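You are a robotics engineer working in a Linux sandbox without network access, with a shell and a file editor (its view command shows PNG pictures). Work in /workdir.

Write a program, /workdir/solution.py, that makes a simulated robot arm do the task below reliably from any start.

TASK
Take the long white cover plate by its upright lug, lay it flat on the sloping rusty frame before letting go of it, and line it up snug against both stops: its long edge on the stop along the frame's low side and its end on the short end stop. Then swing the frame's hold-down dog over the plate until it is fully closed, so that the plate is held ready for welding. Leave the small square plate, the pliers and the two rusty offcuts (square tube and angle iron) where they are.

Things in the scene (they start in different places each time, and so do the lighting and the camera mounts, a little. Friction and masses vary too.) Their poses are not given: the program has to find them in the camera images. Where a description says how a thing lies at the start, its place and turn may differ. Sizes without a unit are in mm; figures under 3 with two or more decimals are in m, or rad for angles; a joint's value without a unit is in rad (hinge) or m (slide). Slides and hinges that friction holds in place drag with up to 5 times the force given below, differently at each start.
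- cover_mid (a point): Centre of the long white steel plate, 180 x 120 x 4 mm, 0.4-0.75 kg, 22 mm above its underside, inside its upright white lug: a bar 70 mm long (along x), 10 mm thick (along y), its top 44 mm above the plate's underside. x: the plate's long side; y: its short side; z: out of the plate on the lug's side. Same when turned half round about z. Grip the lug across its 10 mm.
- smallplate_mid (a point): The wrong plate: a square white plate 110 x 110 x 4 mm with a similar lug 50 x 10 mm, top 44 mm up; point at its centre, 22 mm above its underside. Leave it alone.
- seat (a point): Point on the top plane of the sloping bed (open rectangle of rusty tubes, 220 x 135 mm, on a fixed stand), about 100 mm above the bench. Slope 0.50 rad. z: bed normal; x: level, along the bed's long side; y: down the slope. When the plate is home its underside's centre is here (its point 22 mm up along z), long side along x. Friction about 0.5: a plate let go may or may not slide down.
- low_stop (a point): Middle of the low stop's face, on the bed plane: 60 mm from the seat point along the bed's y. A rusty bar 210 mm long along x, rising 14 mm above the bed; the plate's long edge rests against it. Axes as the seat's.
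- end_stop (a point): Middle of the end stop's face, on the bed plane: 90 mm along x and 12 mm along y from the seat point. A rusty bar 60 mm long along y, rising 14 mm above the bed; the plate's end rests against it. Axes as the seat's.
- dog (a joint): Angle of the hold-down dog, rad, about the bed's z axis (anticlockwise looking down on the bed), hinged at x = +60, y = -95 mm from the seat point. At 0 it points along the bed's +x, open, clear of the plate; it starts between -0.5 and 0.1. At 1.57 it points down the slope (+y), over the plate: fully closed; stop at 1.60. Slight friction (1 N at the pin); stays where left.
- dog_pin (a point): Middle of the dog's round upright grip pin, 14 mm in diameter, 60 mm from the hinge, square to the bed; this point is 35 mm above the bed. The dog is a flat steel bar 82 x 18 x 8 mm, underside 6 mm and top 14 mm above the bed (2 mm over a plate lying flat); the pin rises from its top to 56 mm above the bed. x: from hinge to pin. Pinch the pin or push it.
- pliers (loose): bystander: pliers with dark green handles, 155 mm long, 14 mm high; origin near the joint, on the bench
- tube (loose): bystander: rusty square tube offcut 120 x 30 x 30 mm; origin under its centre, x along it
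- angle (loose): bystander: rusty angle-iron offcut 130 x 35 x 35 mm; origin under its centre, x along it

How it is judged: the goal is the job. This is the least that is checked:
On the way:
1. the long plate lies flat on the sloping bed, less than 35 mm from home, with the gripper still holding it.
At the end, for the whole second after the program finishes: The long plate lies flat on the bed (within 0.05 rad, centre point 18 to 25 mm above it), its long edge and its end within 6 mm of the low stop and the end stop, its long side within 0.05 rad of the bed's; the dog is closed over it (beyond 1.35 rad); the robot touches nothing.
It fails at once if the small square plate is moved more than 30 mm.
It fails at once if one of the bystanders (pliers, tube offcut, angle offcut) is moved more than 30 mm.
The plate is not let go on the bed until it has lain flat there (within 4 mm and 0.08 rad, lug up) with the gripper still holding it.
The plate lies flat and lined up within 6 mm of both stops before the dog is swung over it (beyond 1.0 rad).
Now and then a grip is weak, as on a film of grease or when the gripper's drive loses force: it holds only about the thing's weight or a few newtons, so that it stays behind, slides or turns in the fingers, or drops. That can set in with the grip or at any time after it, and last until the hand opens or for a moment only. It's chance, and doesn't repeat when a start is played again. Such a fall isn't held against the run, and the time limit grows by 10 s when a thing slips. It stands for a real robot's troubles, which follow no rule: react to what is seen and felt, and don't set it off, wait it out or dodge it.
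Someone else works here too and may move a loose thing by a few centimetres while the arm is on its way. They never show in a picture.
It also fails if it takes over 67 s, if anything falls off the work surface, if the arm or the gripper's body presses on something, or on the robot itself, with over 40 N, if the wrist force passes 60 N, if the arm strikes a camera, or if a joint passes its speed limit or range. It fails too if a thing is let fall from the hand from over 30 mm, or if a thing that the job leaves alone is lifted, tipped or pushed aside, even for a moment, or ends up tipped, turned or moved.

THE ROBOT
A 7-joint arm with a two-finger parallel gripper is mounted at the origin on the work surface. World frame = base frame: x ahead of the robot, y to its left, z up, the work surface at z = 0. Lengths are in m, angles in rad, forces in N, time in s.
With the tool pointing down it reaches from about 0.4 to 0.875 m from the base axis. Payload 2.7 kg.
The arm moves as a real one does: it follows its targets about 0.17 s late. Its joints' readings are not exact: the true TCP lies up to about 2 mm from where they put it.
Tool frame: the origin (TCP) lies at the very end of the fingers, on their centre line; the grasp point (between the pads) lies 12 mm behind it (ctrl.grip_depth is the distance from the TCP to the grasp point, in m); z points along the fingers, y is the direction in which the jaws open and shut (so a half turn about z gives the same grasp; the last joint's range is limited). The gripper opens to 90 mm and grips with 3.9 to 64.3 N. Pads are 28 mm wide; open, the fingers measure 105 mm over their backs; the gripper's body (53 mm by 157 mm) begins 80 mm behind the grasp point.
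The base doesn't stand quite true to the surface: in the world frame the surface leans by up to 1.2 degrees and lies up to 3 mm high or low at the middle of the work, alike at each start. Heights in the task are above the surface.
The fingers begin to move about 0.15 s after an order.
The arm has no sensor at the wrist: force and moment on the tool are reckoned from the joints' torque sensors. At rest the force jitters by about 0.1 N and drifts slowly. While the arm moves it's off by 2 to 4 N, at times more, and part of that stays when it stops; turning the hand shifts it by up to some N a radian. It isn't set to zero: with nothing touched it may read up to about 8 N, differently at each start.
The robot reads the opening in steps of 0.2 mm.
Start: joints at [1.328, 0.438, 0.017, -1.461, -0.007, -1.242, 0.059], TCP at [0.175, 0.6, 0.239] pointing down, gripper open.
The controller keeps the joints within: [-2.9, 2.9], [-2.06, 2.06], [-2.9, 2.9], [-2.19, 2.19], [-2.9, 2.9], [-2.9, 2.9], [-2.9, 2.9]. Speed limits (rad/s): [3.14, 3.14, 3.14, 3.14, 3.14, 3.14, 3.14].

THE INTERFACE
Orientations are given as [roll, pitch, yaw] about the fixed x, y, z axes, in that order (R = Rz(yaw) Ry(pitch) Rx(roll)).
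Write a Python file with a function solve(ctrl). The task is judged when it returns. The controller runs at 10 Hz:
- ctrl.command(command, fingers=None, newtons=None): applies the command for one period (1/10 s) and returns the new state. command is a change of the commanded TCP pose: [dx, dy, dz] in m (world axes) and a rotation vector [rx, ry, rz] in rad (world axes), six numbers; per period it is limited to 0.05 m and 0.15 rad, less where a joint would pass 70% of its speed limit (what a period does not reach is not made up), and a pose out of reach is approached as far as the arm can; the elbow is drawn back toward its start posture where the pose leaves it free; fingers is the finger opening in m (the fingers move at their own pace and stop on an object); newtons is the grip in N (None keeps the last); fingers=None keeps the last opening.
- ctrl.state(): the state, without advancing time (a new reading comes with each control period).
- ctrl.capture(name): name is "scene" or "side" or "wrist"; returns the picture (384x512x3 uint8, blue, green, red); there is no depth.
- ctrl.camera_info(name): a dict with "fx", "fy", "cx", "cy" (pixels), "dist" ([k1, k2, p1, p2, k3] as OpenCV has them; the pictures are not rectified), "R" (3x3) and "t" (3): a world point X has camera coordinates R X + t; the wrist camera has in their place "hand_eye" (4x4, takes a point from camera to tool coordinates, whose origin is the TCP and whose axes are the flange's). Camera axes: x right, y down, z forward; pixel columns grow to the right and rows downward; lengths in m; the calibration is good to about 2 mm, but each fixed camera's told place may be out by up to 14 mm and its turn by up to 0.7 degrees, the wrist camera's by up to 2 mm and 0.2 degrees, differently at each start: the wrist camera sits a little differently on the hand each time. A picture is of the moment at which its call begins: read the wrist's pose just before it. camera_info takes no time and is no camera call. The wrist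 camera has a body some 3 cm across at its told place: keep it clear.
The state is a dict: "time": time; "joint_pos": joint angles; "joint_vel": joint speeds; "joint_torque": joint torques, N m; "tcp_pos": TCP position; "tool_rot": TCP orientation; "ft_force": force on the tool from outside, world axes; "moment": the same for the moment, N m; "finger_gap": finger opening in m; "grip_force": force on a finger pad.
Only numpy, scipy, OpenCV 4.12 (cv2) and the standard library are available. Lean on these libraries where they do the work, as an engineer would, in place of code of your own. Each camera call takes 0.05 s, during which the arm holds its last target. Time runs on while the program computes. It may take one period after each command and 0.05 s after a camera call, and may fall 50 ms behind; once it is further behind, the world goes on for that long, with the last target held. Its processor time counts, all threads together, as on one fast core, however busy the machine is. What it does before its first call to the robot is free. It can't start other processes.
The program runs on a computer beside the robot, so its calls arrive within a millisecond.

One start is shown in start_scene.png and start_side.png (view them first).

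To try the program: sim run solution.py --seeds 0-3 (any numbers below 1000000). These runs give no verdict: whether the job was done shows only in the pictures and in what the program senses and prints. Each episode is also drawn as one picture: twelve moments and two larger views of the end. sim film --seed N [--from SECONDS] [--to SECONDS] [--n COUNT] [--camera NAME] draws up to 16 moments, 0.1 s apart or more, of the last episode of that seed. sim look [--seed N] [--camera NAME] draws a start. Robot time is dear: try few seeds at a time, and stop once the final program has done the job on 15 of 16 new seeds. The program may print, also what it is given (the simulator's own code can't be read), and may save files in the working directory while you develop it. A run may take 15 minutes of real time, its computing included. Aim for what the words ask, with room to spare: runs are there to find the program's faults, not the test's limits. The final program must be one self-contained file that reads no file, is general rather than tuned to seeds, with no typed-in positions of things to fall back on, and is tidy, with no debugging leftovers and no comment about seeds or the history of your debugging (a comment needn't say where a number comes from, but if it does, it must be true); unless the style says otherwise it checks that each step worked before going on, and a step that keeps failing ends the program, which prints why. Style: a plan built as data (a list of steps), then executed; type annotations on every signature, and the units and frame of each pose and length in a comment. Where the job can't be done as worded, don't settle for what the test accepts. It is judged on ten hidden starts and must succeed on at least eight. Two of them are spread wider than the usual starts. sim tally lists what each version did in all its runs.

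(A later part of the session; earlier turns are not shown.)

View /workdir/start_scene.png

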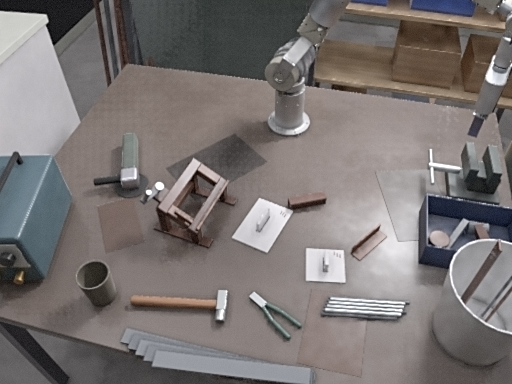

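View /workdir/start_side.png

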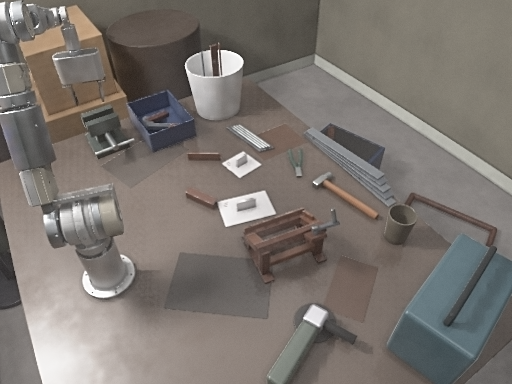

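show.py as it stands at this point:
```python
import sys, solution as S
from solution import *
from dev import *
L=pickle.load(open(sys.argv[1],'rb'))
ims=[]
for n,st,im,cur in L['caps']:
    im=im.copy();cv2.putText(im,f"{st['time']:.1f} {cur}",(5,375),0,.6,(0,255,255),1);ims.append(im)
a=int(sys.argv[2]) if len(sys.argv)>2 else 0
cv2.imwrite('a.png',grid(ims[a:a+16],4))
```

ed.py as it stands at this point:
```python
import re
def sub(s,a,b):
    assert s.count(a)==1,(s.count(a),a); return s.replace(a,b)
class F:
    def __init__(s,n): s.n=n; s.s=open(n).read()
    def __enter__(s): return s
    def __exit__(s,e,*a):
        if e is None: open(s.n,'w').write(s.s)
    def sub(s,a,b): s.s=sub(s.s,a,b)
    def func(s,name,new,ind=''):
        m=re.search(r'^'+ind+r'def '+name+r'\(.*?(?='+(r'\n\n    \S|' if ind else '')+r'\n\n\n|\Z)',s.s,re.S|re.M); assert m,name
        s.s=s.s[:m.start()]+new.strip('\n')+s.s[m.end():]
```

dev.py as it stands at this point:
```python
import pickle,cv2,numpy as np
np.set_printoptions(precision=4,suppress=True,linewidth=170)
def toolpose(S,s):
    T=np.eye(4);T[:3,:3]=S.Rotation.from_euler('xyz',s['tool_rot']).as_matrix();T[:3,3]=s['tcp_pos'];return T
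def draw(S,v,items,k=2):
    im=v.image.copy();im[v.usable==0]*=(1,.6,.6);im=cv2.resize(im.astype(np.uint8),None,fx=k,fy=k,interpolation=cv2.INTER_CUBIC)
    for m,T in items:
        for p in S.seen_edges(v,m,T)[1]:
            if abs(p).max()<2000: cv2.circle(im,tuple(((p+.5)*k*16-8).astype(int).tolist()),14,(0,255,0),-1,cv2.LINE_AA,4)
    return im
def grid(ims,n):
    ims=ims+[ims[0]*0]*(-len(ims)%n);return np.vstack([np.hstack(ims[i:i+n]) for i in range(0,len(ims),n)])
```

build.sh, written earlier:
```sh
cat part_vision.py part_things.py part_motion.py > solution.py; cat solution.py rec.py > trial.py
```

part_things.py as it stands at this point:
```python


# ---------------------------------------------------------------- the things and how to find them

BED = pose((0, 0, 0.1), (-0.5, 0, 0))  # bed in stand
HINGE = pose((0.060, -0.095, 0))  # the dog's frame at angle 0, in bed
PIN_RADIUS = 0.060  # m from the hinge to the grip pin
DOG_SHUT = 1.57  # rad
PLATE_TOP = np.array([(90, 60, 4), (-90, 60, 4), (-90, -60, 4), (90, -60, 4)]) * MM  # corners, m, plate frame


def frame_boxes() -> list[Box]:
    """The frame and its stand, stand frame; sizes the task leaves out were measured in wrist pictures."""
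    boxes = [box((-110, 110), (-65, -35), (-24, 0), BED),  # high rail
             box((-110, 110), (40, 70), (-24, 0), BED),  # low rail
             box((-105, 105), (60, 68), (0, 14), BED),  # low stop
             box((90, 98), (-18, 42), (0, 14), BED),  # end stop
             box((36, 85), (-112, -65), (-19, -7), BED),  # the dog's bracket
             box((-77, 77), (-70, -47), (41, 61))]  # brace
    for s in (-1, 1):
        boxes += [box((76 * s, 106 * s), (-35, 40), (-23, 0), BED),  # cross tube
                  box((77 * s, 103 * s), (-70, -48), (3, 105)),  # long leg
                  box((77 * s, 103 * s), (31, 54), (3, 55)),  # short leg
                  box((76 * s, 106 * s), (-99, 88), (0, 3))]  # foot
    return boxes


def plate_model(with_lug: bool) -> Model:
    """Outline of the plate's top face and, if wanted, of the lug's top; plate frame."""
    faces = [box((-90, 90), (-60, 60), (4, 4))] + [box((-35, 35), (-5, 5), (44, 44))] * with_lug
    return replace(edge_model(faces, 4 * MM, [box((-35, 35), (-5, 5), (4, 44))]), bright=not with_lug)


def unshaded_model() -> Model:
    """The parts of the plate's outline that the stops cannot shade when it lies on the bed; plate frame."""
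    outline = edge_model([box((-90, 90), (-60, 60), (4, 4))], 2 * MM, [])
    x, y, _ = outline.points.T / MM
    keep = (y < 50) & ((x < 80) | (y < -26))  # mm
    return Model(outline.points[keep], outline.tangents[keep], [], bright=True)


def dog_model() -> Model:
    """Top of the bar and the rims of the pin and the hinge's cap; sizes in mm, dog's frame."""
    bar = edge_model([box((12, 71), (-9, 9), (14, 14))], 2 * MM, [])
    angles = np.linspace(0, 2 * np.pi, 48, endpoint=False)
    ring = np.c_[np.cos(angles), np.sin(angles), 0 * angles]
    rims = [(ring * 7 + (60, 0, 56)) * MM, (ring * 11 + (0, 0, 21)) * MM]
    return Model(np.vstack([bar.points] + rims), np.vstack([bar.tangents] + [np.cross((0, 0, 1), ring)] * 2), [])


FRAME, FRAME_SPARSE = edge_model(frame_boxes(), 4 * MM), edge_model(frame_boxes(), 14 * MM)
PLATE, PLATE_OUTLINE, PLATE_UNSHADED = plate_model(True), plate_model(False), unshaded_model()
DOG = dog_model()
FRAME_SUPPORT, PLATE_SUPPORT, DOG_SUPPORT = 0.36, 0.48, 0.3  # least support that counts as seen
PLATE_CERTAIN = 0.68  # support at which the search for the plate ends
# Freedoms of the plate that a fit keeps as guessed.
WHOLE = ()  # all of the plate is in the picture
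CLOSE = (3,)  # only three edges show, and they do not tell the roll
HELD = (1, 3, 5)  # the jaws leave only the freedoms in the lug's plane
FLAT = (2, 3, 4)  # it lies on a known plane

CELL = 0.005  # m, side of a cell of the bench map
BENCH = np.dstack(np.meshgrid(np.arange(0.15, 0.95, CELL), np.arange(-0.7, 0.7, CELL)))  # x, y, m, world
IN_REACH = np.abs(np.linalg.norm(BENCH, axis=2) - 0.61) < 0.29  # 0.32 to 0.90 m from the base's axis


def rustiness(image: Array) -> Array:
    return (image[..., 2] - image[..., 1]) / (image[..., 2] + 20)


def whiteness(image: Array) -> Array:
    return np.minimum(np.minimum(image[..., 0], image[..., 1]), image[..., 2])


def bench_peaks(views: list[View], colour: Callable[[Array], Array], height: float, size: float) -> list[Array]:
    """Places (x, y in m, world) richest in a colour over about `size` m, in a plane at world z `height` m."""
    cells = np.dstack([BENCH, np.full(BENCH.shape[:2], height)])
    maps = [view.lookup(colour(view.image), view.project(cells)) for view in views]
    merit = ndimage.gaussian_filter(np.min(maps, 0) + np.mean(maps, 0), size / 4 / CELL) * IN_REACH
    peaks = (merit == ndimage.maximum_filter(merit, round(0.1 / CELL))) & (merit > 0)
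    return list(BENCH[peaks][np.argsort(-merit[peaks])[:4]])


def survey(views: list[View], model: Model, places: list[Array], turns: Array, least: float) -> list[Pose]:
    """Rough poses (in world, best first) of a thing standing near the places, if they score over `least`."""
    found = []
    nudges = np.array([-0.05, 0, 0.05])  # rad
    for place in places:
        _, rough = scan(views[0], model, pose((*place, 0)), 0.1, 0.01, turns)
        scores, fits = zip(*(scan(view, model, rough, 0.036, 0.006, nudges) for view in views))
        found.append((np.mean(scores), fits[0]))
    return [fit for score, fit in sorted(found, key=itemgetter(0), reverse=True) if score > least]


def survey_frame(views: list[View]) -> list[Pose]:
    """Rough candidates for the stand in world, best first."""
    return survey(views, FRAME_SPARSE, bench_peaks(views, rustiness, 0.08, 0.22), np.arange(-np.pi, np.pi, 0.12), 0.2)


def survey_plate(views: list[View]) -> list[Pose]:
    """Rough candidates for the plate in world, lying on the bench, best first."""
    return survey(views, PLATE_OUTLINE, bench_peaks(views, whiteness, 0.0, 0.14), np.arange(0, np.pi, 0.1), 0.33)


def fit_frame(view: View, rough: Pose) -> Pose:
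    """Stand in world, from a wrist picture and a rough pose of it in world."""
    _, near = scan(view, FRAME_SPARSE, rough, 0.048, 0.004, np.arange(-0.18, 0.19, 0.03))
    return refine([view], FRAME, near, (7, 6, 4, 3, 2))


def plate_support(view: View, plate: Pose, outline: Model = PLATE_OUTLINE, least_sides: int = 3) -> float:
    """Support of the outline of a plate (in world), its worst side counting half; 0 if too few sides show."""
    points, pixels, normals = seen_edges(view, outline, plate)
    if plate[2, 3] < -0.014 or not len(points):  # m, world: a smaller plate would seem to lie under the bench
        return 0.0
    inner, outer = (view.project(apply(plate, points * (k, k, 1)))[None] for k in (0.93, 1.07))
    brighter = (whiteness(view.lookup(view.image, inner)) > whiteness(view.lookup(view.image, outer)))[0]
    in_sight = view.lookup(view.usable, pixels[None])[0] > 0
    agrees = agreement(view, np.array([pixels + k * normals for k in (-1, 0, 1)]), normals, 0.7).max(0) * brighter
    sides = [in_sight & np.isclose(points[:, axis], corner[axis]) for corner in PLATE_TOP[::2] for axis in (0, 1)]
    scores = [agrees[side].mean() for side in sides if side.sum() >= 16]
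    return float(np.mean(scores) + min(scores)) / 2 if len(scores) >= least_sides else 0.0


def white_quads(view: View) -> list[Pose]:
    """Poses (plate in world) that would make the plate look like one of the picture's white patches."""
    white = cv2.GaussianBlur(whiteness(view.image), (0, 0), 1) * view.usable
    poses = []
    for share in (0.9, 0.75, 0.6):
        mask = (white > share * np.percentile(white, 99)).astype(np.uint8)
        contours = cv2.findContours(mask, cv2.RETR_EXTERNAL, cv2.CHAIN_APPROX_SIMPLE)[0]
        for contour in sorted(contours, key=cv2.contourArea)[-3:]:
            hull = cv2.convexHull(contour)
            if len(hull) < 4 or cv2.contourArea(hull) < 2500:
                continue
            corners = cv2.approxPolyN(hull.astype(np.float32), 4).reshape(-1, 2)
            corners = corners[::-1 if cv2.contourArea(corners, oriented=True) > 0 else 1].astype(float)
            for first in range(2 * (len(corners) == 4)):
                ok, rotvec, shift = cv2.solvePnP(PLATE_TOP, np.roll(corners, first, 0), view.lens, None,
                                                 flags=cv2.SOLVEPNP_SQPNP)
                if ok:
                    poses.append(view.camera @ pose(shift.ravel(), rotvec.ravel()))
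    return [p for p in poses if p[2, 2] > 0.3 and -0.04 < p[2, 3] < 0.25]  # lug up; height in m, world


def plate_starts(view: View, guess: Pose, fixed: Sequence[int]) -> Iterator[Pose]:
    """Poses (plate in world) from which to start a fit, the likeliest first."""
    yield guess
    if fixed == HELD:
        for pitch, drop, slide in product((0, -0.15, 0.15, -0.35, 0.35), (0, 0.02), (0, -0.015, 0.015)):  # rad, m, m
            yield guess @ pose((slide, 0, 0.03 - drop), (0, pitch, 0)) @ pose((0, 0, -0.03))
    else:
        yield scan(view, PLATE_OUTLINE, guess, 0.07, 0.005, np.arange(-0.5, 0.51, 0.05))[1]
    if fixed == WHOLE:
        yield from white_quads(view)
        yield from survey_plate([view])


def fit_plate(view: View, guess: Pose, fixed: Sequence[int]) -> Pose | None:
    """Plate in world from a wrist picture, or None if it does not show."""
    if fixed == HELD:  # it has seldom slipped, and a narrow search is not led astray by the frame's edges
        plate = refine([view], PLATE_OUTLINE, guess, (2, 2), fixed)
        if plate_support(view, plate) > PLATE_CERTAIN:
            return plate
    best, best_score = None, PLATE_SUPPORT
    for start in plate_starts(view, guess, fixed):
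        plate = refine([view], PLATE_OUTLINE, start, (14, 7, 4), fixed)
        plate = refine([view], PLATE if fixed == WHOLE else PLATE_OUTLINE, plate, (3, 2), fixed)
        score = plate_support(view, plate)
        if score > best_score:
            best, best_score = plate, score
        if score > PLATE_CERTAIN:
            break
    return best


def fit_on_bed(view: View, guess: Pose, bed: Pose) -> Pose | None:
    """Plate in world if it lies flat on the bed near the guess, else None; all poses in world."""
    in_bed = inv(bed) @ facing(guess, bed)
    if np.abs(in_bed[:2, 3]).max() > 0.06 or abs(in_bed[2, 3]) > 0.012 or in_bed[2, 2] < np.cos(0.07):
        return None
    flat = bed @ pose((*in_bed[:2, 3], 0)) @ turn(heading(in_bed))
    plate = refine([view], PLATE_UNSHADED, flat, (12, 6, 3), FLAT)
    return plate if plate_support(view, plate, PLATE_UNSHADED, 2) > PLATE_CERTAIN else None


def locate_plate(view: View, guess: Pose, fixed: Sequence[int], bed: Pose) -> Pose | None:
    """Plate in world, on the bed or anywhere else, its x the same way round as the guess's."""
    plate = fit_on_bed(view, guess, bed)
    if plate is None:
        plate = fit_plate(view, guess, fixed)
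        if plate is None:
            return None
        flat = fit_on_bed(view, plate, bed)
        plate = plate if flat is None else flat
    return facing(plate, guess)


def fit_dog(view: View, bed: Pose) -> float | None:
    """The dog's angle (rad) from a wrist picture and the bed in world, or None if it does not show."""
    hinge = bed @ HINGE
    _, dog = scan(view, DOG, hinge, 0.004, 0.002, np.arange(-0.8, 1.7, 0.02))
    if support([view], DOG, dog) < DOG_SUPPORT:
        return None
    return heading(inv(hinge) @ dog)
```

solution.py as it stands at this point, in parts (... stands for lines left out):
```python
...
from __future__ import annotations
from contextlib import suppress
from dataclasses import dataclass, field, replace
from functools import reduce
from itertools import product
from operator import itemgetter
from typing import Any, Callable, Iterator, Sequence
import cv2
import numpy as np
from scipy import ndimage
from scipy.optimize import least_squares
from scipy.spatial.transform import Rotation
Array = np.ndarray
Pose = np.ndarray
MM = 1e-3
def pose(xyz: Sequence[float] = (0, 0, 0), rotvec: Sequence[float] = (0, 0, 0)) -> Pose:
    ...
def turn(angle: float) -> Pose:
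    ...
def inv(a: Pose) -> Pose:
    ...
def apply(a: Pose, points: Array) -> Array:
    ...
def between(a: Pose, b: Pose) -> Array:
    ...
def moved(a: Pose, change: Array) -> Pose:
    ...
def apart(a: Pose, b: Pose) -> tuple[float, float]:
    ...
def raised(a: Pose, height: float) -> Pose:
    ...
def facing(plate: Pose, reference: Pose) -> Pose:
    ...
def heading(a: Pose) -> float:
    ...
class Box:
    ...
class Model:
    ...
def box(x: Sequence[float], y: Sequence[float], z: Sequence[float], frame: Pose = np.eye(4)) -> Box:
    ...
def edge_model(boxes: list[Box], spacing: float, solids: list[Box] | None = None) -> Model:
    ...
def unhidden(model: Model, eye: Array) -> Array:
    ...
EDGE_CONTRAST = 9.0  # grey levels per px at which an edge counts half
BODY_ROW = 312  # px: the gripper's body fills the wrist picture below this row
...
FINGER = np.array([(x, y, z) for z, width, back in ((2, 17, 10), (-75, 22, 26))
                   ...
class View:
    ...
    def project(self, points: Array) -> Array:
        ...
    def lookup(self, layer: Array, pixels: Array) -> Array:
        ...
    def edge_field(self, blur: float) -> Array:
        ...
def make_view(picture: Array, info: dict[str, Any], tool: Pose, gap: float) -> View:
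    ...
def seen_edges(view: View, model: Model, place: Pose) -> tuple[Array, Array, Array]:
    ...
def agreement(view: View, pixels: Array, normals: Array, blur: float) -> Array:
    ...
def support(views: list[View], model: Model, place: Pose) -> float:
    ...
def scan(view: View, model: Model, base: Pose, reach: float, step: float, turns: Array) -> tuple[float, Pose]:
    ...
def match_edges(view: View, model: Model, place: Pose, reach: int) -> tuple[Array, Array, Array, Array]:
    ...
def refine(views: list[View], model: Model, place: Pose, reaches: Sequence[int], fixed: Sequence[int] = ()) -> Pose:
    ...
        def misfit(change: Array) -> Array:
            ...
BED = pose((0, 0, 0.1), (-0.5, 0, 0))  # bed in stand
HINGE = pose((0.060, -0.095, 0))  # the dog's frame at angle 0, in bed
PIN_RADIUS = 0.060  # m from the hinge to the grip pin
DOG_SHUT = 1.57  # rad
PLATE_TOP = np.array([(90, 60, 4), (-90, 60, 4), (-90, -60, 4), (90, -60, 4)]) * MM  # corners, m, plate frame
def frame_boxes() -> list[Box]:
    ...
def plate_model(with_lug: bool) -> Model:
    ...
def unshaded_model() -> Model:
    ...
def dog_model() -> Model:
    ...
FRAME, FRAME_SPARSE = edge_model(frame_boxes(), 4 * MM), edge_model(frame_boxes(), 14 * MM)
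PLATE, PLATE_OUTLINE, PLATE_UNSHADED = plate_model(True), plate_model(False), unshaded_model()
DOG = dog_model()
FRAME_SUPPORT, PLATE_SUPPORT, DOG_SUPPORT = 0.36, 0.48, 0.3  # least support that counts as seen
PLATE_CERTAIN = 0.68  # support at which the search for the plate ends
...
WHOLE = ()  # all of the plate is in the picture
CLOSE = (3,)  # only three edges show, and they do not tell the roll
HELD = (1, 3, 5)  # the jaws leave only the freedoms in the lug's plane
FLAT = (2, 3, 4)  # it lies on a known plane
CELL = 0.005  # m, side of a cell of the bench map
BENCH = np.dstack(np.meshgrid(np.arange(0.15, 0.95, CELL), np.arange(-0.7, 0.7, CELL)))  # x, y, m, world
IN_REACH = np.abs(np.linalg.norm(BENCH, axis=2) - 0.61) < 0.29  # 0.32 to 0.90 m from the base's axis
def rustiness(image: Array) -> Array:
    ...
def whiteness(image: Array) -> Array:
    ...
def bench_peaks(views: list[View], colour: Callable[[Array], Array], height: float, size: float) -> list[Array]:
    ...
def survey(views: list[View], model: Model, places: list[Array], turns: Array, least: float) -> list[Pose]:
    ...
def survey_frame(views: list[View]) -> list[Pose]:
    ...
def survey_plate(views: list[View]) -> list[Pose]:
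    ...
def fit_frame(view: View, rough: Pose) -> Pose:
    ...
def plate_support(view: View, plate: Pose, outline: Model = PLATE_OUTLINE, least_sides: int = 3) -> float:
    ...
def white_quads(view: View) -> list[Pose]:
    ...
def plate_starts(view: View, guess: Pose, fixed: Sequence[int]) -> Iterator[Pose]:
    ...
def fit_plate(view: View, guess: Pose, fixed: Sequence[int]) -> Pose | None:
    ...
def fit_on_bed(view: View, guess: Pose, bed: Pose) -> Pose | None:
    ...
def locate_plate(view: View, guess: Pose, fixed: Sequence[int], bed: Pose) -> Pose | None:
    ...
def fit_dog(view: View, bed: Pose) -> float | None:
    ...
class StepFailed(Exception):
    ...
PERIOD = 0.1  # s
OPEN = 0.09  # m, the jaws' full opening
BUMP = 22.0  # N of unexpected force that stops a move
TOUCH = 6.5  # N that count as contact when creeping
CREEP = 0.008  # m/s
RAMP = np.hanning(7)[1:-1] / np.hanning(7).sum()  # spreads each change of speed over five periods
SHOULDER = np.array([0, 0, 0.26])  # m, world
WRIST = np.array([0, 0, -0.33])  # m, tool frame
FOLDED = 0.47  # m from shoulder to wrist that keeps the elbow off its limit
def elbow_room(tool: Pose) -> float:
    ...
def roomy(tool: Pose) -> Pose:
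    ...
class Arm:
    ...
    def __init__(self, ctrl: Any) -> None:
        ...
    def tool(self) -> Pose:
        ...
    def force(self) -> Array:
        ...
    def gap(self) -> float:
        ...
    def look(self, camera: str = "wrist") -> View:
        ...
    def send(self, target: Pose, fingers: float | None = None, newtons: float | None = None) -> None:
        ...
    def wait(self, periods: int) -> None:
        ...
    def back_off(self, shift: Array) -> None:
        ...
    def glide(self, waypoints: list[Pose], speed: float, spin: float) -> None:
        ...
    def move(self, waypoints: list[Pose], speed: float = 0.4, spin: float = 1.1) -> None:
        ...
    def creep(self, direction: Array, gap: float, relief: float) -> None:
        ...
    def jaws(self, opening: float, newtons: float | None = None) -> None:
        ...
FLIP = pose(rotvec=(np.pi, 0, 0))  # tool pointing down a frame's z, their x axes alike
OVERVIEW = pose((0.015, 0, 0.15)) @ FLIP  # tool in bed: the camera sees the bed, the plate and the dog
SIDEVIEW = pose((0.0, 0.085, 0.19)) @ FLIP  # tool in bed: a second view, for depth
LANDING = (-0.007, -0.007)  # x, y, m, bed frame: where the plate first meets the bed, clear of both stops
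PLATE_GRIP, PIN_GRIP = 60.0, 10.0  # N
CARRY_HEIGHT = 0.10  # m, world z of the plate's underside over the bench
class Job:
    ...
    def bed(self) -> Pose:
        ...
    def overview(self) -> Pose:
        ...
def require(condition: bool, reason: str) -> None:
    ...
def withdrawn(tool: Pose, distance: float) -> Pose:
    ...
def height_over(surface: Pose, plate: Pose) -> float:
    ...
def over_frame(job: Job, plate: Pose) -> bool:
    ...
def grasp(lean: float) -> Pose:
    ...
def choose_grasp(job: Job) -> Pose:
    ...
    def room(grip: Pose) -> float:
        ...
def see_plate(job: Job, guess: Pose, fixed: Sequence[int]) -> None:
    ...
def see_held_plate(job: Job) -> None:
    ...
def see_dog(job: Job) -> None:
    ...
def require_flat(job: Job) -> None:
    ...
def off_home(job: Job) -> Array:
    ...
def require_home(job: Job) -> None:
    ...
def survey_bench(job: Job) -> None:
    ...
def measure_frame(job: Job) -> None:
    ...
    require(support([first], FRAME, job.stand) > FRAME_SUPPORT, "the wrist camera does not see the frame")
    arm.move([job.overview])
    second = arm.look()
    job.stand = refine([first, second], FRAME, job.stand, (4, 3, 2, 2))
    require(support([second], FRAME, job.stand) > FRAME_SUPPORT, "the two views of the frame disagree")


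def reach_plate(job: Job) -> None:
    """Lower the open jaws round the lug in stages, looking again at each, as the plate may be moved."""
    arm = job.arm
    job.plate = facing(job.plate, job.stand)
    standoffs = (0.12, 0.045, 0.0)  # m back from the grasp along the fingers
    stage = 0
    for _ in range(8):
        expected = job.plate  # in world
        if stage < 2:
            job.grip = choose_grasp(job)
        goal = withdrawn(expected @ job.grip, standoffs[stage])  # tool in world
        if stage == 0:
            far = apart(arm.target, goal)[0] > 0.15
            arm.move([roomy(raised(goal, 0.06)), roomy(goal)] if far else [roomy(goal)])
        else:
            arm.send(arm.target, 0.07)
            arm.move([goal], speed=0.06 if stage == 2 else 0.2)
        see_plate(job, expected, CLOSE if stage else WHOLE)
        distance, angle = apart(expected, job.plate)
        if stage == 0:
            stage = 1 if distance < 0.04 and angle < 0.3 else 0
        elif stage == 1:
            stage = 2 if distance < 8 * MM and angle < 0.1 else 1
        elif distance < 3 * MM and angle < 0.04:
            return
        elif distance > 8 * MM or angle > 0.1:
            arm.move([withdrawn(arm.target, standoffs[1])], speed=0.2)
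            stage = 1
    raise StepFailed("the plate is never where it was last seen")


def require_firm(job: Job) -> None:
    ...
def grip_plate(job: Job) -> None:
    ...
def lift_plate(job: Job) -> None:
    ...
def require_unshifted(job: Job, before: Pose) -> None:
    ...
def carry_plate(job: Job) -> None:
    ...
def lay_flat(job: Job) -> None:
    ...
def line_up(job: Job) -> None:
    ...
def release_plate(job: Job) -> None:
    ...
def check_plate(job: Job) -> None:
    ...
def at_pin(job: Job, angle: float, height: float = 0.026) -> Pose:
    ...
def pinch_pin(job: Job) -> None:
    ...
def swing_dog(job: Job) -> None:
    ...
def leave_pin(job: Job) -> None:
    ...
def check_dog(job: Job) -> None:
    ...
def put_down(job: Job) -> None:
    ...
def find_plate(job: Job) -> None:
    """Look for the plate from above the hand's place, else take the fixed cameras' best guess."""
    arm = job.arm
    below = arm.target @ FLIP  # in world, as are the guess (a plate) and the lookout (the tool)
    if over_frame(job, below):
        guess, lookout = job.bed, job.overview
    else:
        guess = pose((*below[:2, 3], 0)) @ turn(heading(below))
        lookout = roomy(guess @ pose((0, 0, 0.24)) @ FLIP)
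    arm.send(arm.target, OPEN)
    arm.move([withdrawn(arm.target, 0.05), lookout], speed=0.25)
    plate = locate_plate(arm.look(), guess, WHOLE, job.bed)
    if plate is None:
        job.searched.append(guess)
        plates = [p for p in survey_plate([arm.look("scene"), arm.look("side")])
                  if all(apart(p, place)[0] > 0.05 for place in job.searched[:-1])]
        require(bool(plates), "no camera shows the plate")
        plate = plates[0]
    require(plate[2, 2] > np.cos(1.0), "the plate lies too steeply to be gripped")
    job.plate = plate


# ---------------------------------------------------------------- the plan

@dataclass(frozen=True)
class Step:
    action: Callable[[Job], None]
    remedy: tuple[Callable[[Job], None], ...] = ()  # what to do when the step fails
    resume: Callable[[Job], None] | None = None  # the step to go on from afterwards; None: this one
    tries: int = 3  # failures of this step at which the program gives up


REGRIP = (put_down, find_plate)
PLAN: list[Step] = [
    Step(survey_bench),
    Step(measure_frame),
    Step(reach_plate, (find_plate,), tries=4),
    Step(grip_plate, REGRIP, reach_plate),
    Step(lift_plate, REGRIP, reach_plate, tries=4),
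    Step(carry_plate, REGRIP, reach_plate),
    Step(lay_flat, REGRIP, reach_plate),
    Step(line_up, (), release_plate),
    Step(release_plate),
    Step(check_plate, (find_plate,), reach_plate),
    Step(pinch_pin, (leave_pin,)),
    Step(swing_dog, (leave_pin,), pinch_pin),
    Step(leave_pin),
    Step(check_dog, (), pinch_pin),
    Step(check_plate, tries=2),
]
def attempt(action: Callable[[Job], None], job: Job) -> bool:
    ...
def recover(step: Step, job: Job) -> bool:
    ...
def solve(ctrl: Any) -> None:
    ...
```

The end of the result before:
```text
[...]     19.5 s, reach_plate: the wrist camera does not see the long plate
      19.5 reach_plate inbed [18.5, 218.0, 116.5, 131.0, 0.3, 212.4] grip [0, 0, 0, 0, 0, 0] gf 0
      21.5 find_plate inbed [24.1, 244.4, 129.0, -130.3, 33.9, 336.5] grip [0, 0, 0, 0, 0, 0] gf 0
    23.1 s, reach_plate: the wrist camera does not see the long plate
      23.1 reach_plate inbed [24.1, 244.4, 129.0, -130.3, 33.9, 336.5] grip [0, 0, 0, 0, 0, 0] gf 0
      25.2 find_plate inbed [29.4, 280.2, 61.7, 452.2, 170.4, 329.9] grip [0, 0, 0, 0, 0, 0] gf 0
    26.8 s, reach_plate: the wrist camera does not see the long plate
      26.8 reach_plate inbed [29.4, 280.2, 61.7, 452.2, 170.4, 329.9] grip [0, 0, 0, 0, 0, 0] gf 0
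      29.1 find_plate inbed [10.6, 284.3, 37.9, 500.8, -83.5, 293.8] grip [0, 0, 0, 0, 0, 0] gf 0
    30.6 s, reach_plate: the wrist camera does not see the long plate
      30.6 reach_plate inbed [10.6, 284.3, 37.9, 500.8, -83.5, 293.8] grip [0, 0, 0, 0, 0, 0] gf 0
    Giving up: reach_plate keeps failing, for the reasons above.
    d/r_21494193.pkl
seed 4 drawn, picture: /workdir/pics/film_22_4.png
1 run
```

```bash
cd /workdir; python3 show.py d/r_21494193.pkl 9
```

View /workdir/a.png

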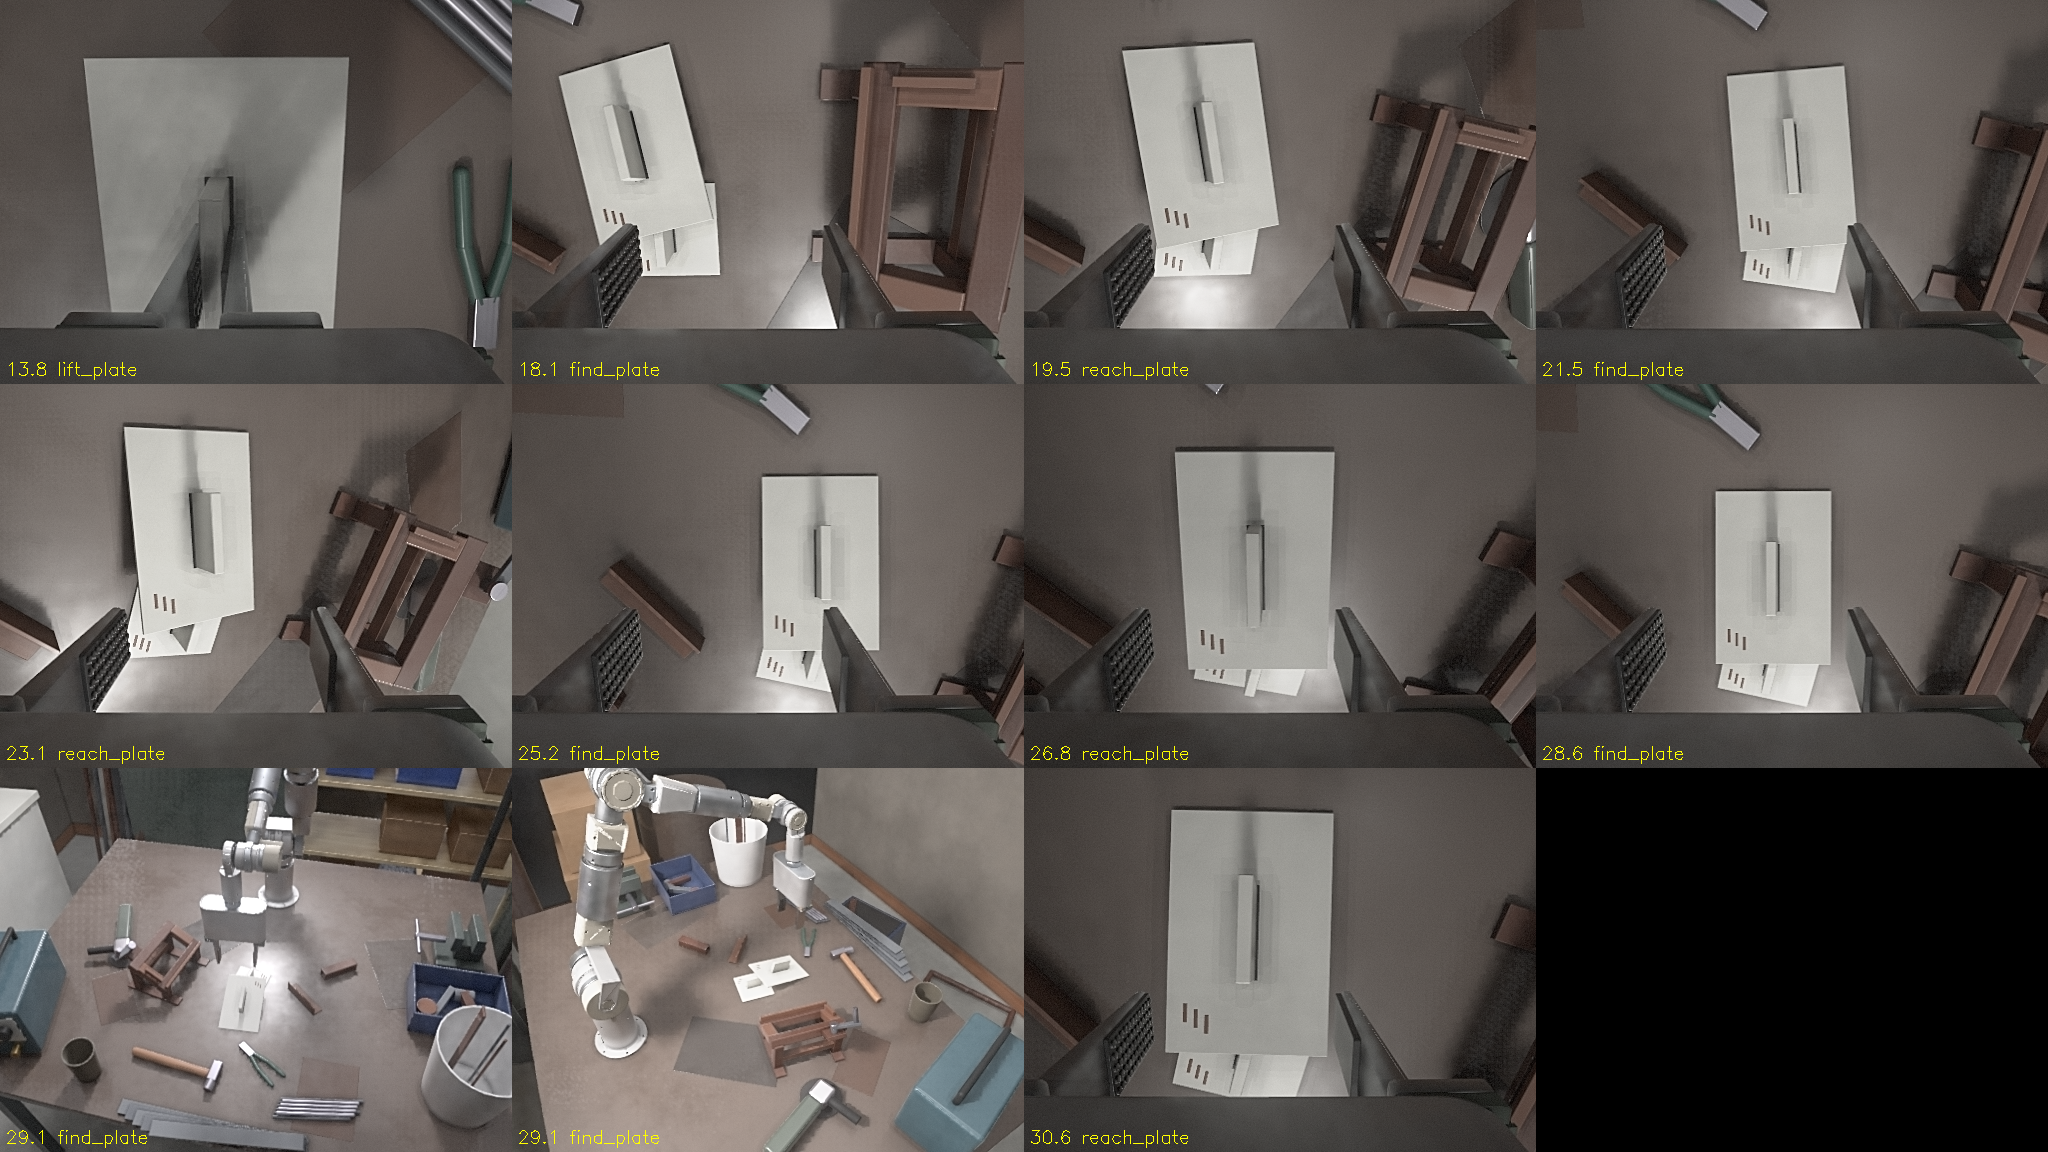

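```bash
cd /workdir; python3 - <<'E'
from ed import F
with F('part_things.py') as f:
    f.sub('''    inner, outer = (view.project(apply(plate, points * (k, k, 1)))[None] for k in (0.93, 1.07))
    brighter = (whiteness(view.lookup(view.image, inner)) > whiteness(view.lookup(view.image, outer)))[0]
''','''    inner, outer = (view.lookup(view.image, view.project(apply(plate, points * (k, k, 1)))[None])[0]
                    for k in (0.93, 1.07))
    white = (whiteness(inner) > whiteness(outer)) | ((whiteness(inner) > 140) & (rustiness(inner) < 0.03))
''')
    f.sub("max(0) * brighter","max(0) * white")
    f.sub('''    if fixed == HELD:
        for pitch''','''    if fixed == HELD:
        for pitch''')
    f.sub('''    else:
        yield scan(view, PLATE_OUTLINE, guess, 0.07, 0.005, np.arange(-0.5, 0.51, 0.05))[1]
    if fixed == WHOLE:
        yield from white_quads(view)
        yield from survey_plate([view])
''','''        return
    near = scan(view, PLATE_OUTLINE, guess, 0.07, 0.005, np.arange(-0.5, 0.51, 0.05))[1]
    yield near
    if fixed == WHOLE:
        yield from white_quads(view)
        for flat in survey_plate([view])[:1] + [near]:
            yield flat
            sight = view.camera[:3, 3] - flat[:3, 3]
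            propped = pose(0.025 * sight / np.linalg.norm(sight)) @ flat  # m nearer: it may lean on something
            for roll, pitch in product((0, -0.3, 0.3), repeat=2):  # rad
                yield propped @ pose(rotvec=(roll, pitch, 0))
''')
    f.sub('''        score = plate_support(view, plate)
''','''        score = plate_support(view, plate)
        if fixed == WHOLE:  # only the lug tells a tilted plate from a false outline
            score *= min(1.0, 0.6 + support([view], LUG, plate))
''')
    f.sub("DOG = dog_model()\n","LUG = edge_model([box((-35, 35), (-5, 5), (4, 44))], 3 * MM)  # plate frame\nDOG = dog_model()\n")
E
sh build.sh; cat > t8.py <<'E'
import solution as S,time,sys,glob
from solution import *
from dev import *
np.set_printoptions(precision=0)
L=pickle.load(open('d/r_21494193.pkl','rb'));bed=L['steps'][1][3]@BED;ims=[]
for n,st,im,cur in L['caps'][10:]:
    if n!='wrist':continue
    T=toolpose(S,st);v=make_view(im,L['info'][n],T,st['finger_gap']);g=pose((*T[:2,3],0))@turn(heading(T));t=time.time()
    p=locate_plate(v,g,WHOLE,bed)
    print(cur,None if p is None else (between(np.eye(4),p)*1e3,'%.2f %.2f'%(plate_support(v,p),support([v],LUG,p))),'%.1fs'%(time.time()-t))
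    ims.append(draw(S,v,[] if p is None else [(PLATE,p)],1))
cv2.imwrite('a.png',grid(ims,4))
for f in sorted(glob.glob('d/r_*.pkl'))[:-1]:
    L=pickle.load(open(f,'rb'));n,st,im,cur=[c for c in L['caps'] if c[3]=='reach_plate'][0]
    T=toolpose(S,st);v=make_view(im,L['info'][n],T,st['finger_gap']);g=pose((*(T@pose((0,0,.13)))[:2,3],0))@turn(heading(T));t=time.time()
    p=fit_plate(v,g,WHOLE);print(p[2,3].round(3),p[:2,2]*1e3,'%.2f %.2f %.2fs'%(plate_support(v,p),support([v],LUG,p),time.time()-t),end=' | ')
E
python3 t8.py
```

View /workdir/a.png

```text
find_plate (array([ 539.,  -36.,  101., -363.,   98.,    8.]), '0.78 0.04') 0.9s
reach_plate (array([554., -11.,  23., -33., 262.,  74.]), '0.72 0.58') 0.1s
find_plate (array([554., -11.,  22., -18., 265.,  73.]), '0.65 0.54') 0.6s
reach_plate (array([555., -11.,  24., -31., 268.,  74.]), '0.73 0.61') 0.8s
find_plate (array([555., -11.,  23., -21., 255.,  74.]), '0.76 0.61') 0.1s
reach_plate (array([554., -11.,  22.,  -3., 263.,  71.]), '0.68 0.55') 0.7s
find_plate (array([554., -11.,  21.,   0., 255.,  69.]), '0.68 0.57') 0.7s
reach_plate (array([555., -10.,  21., -26., 259.,  74.]), '0.72 0.54') 0.2s
0.0 [ 4. 13.] 0.94 0.67 0.16s | -0.002 [-3.  9.] 0.90 0.59 0.13s | -0.002 [-0. 11.] 0.89 0.69 0.14s | -0.003 [-4. 17.] 0.92 0.56 0.13s | -0.003 [ 1. 22.] 0.89 0.52 0.15s | -0.002 [-0. 18.] 0.93 0.72 0.15s | -0.003 [ 1. 22.] 0.89 0.52 0.15s | -0.001 [ 0. 17.] 0.90 0.61 0.15s | -0.003 [ 1. 17.] 0.91 0.59 0.13s | -0.001 [-3. 15.] 0.94 0.61 0.16s | -0.001 [-2. 18.] 0.89 0.62 0.17s | -0.002 [-4.  9.] 0.90 0.57 0.15s | -0.005 [ 6. 13.] 0.89 0.60 0.16s | -0.003 [-3. 15.] 0.90 0.68 0.14s | -0.001 [-0. 14.] 0.89 0.43 0.03s | -0.001 [-2. 15.] 0.94 0.58 0.17s | -0.001 [-1. 17.] 0.90 0.65 0.17s |
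```

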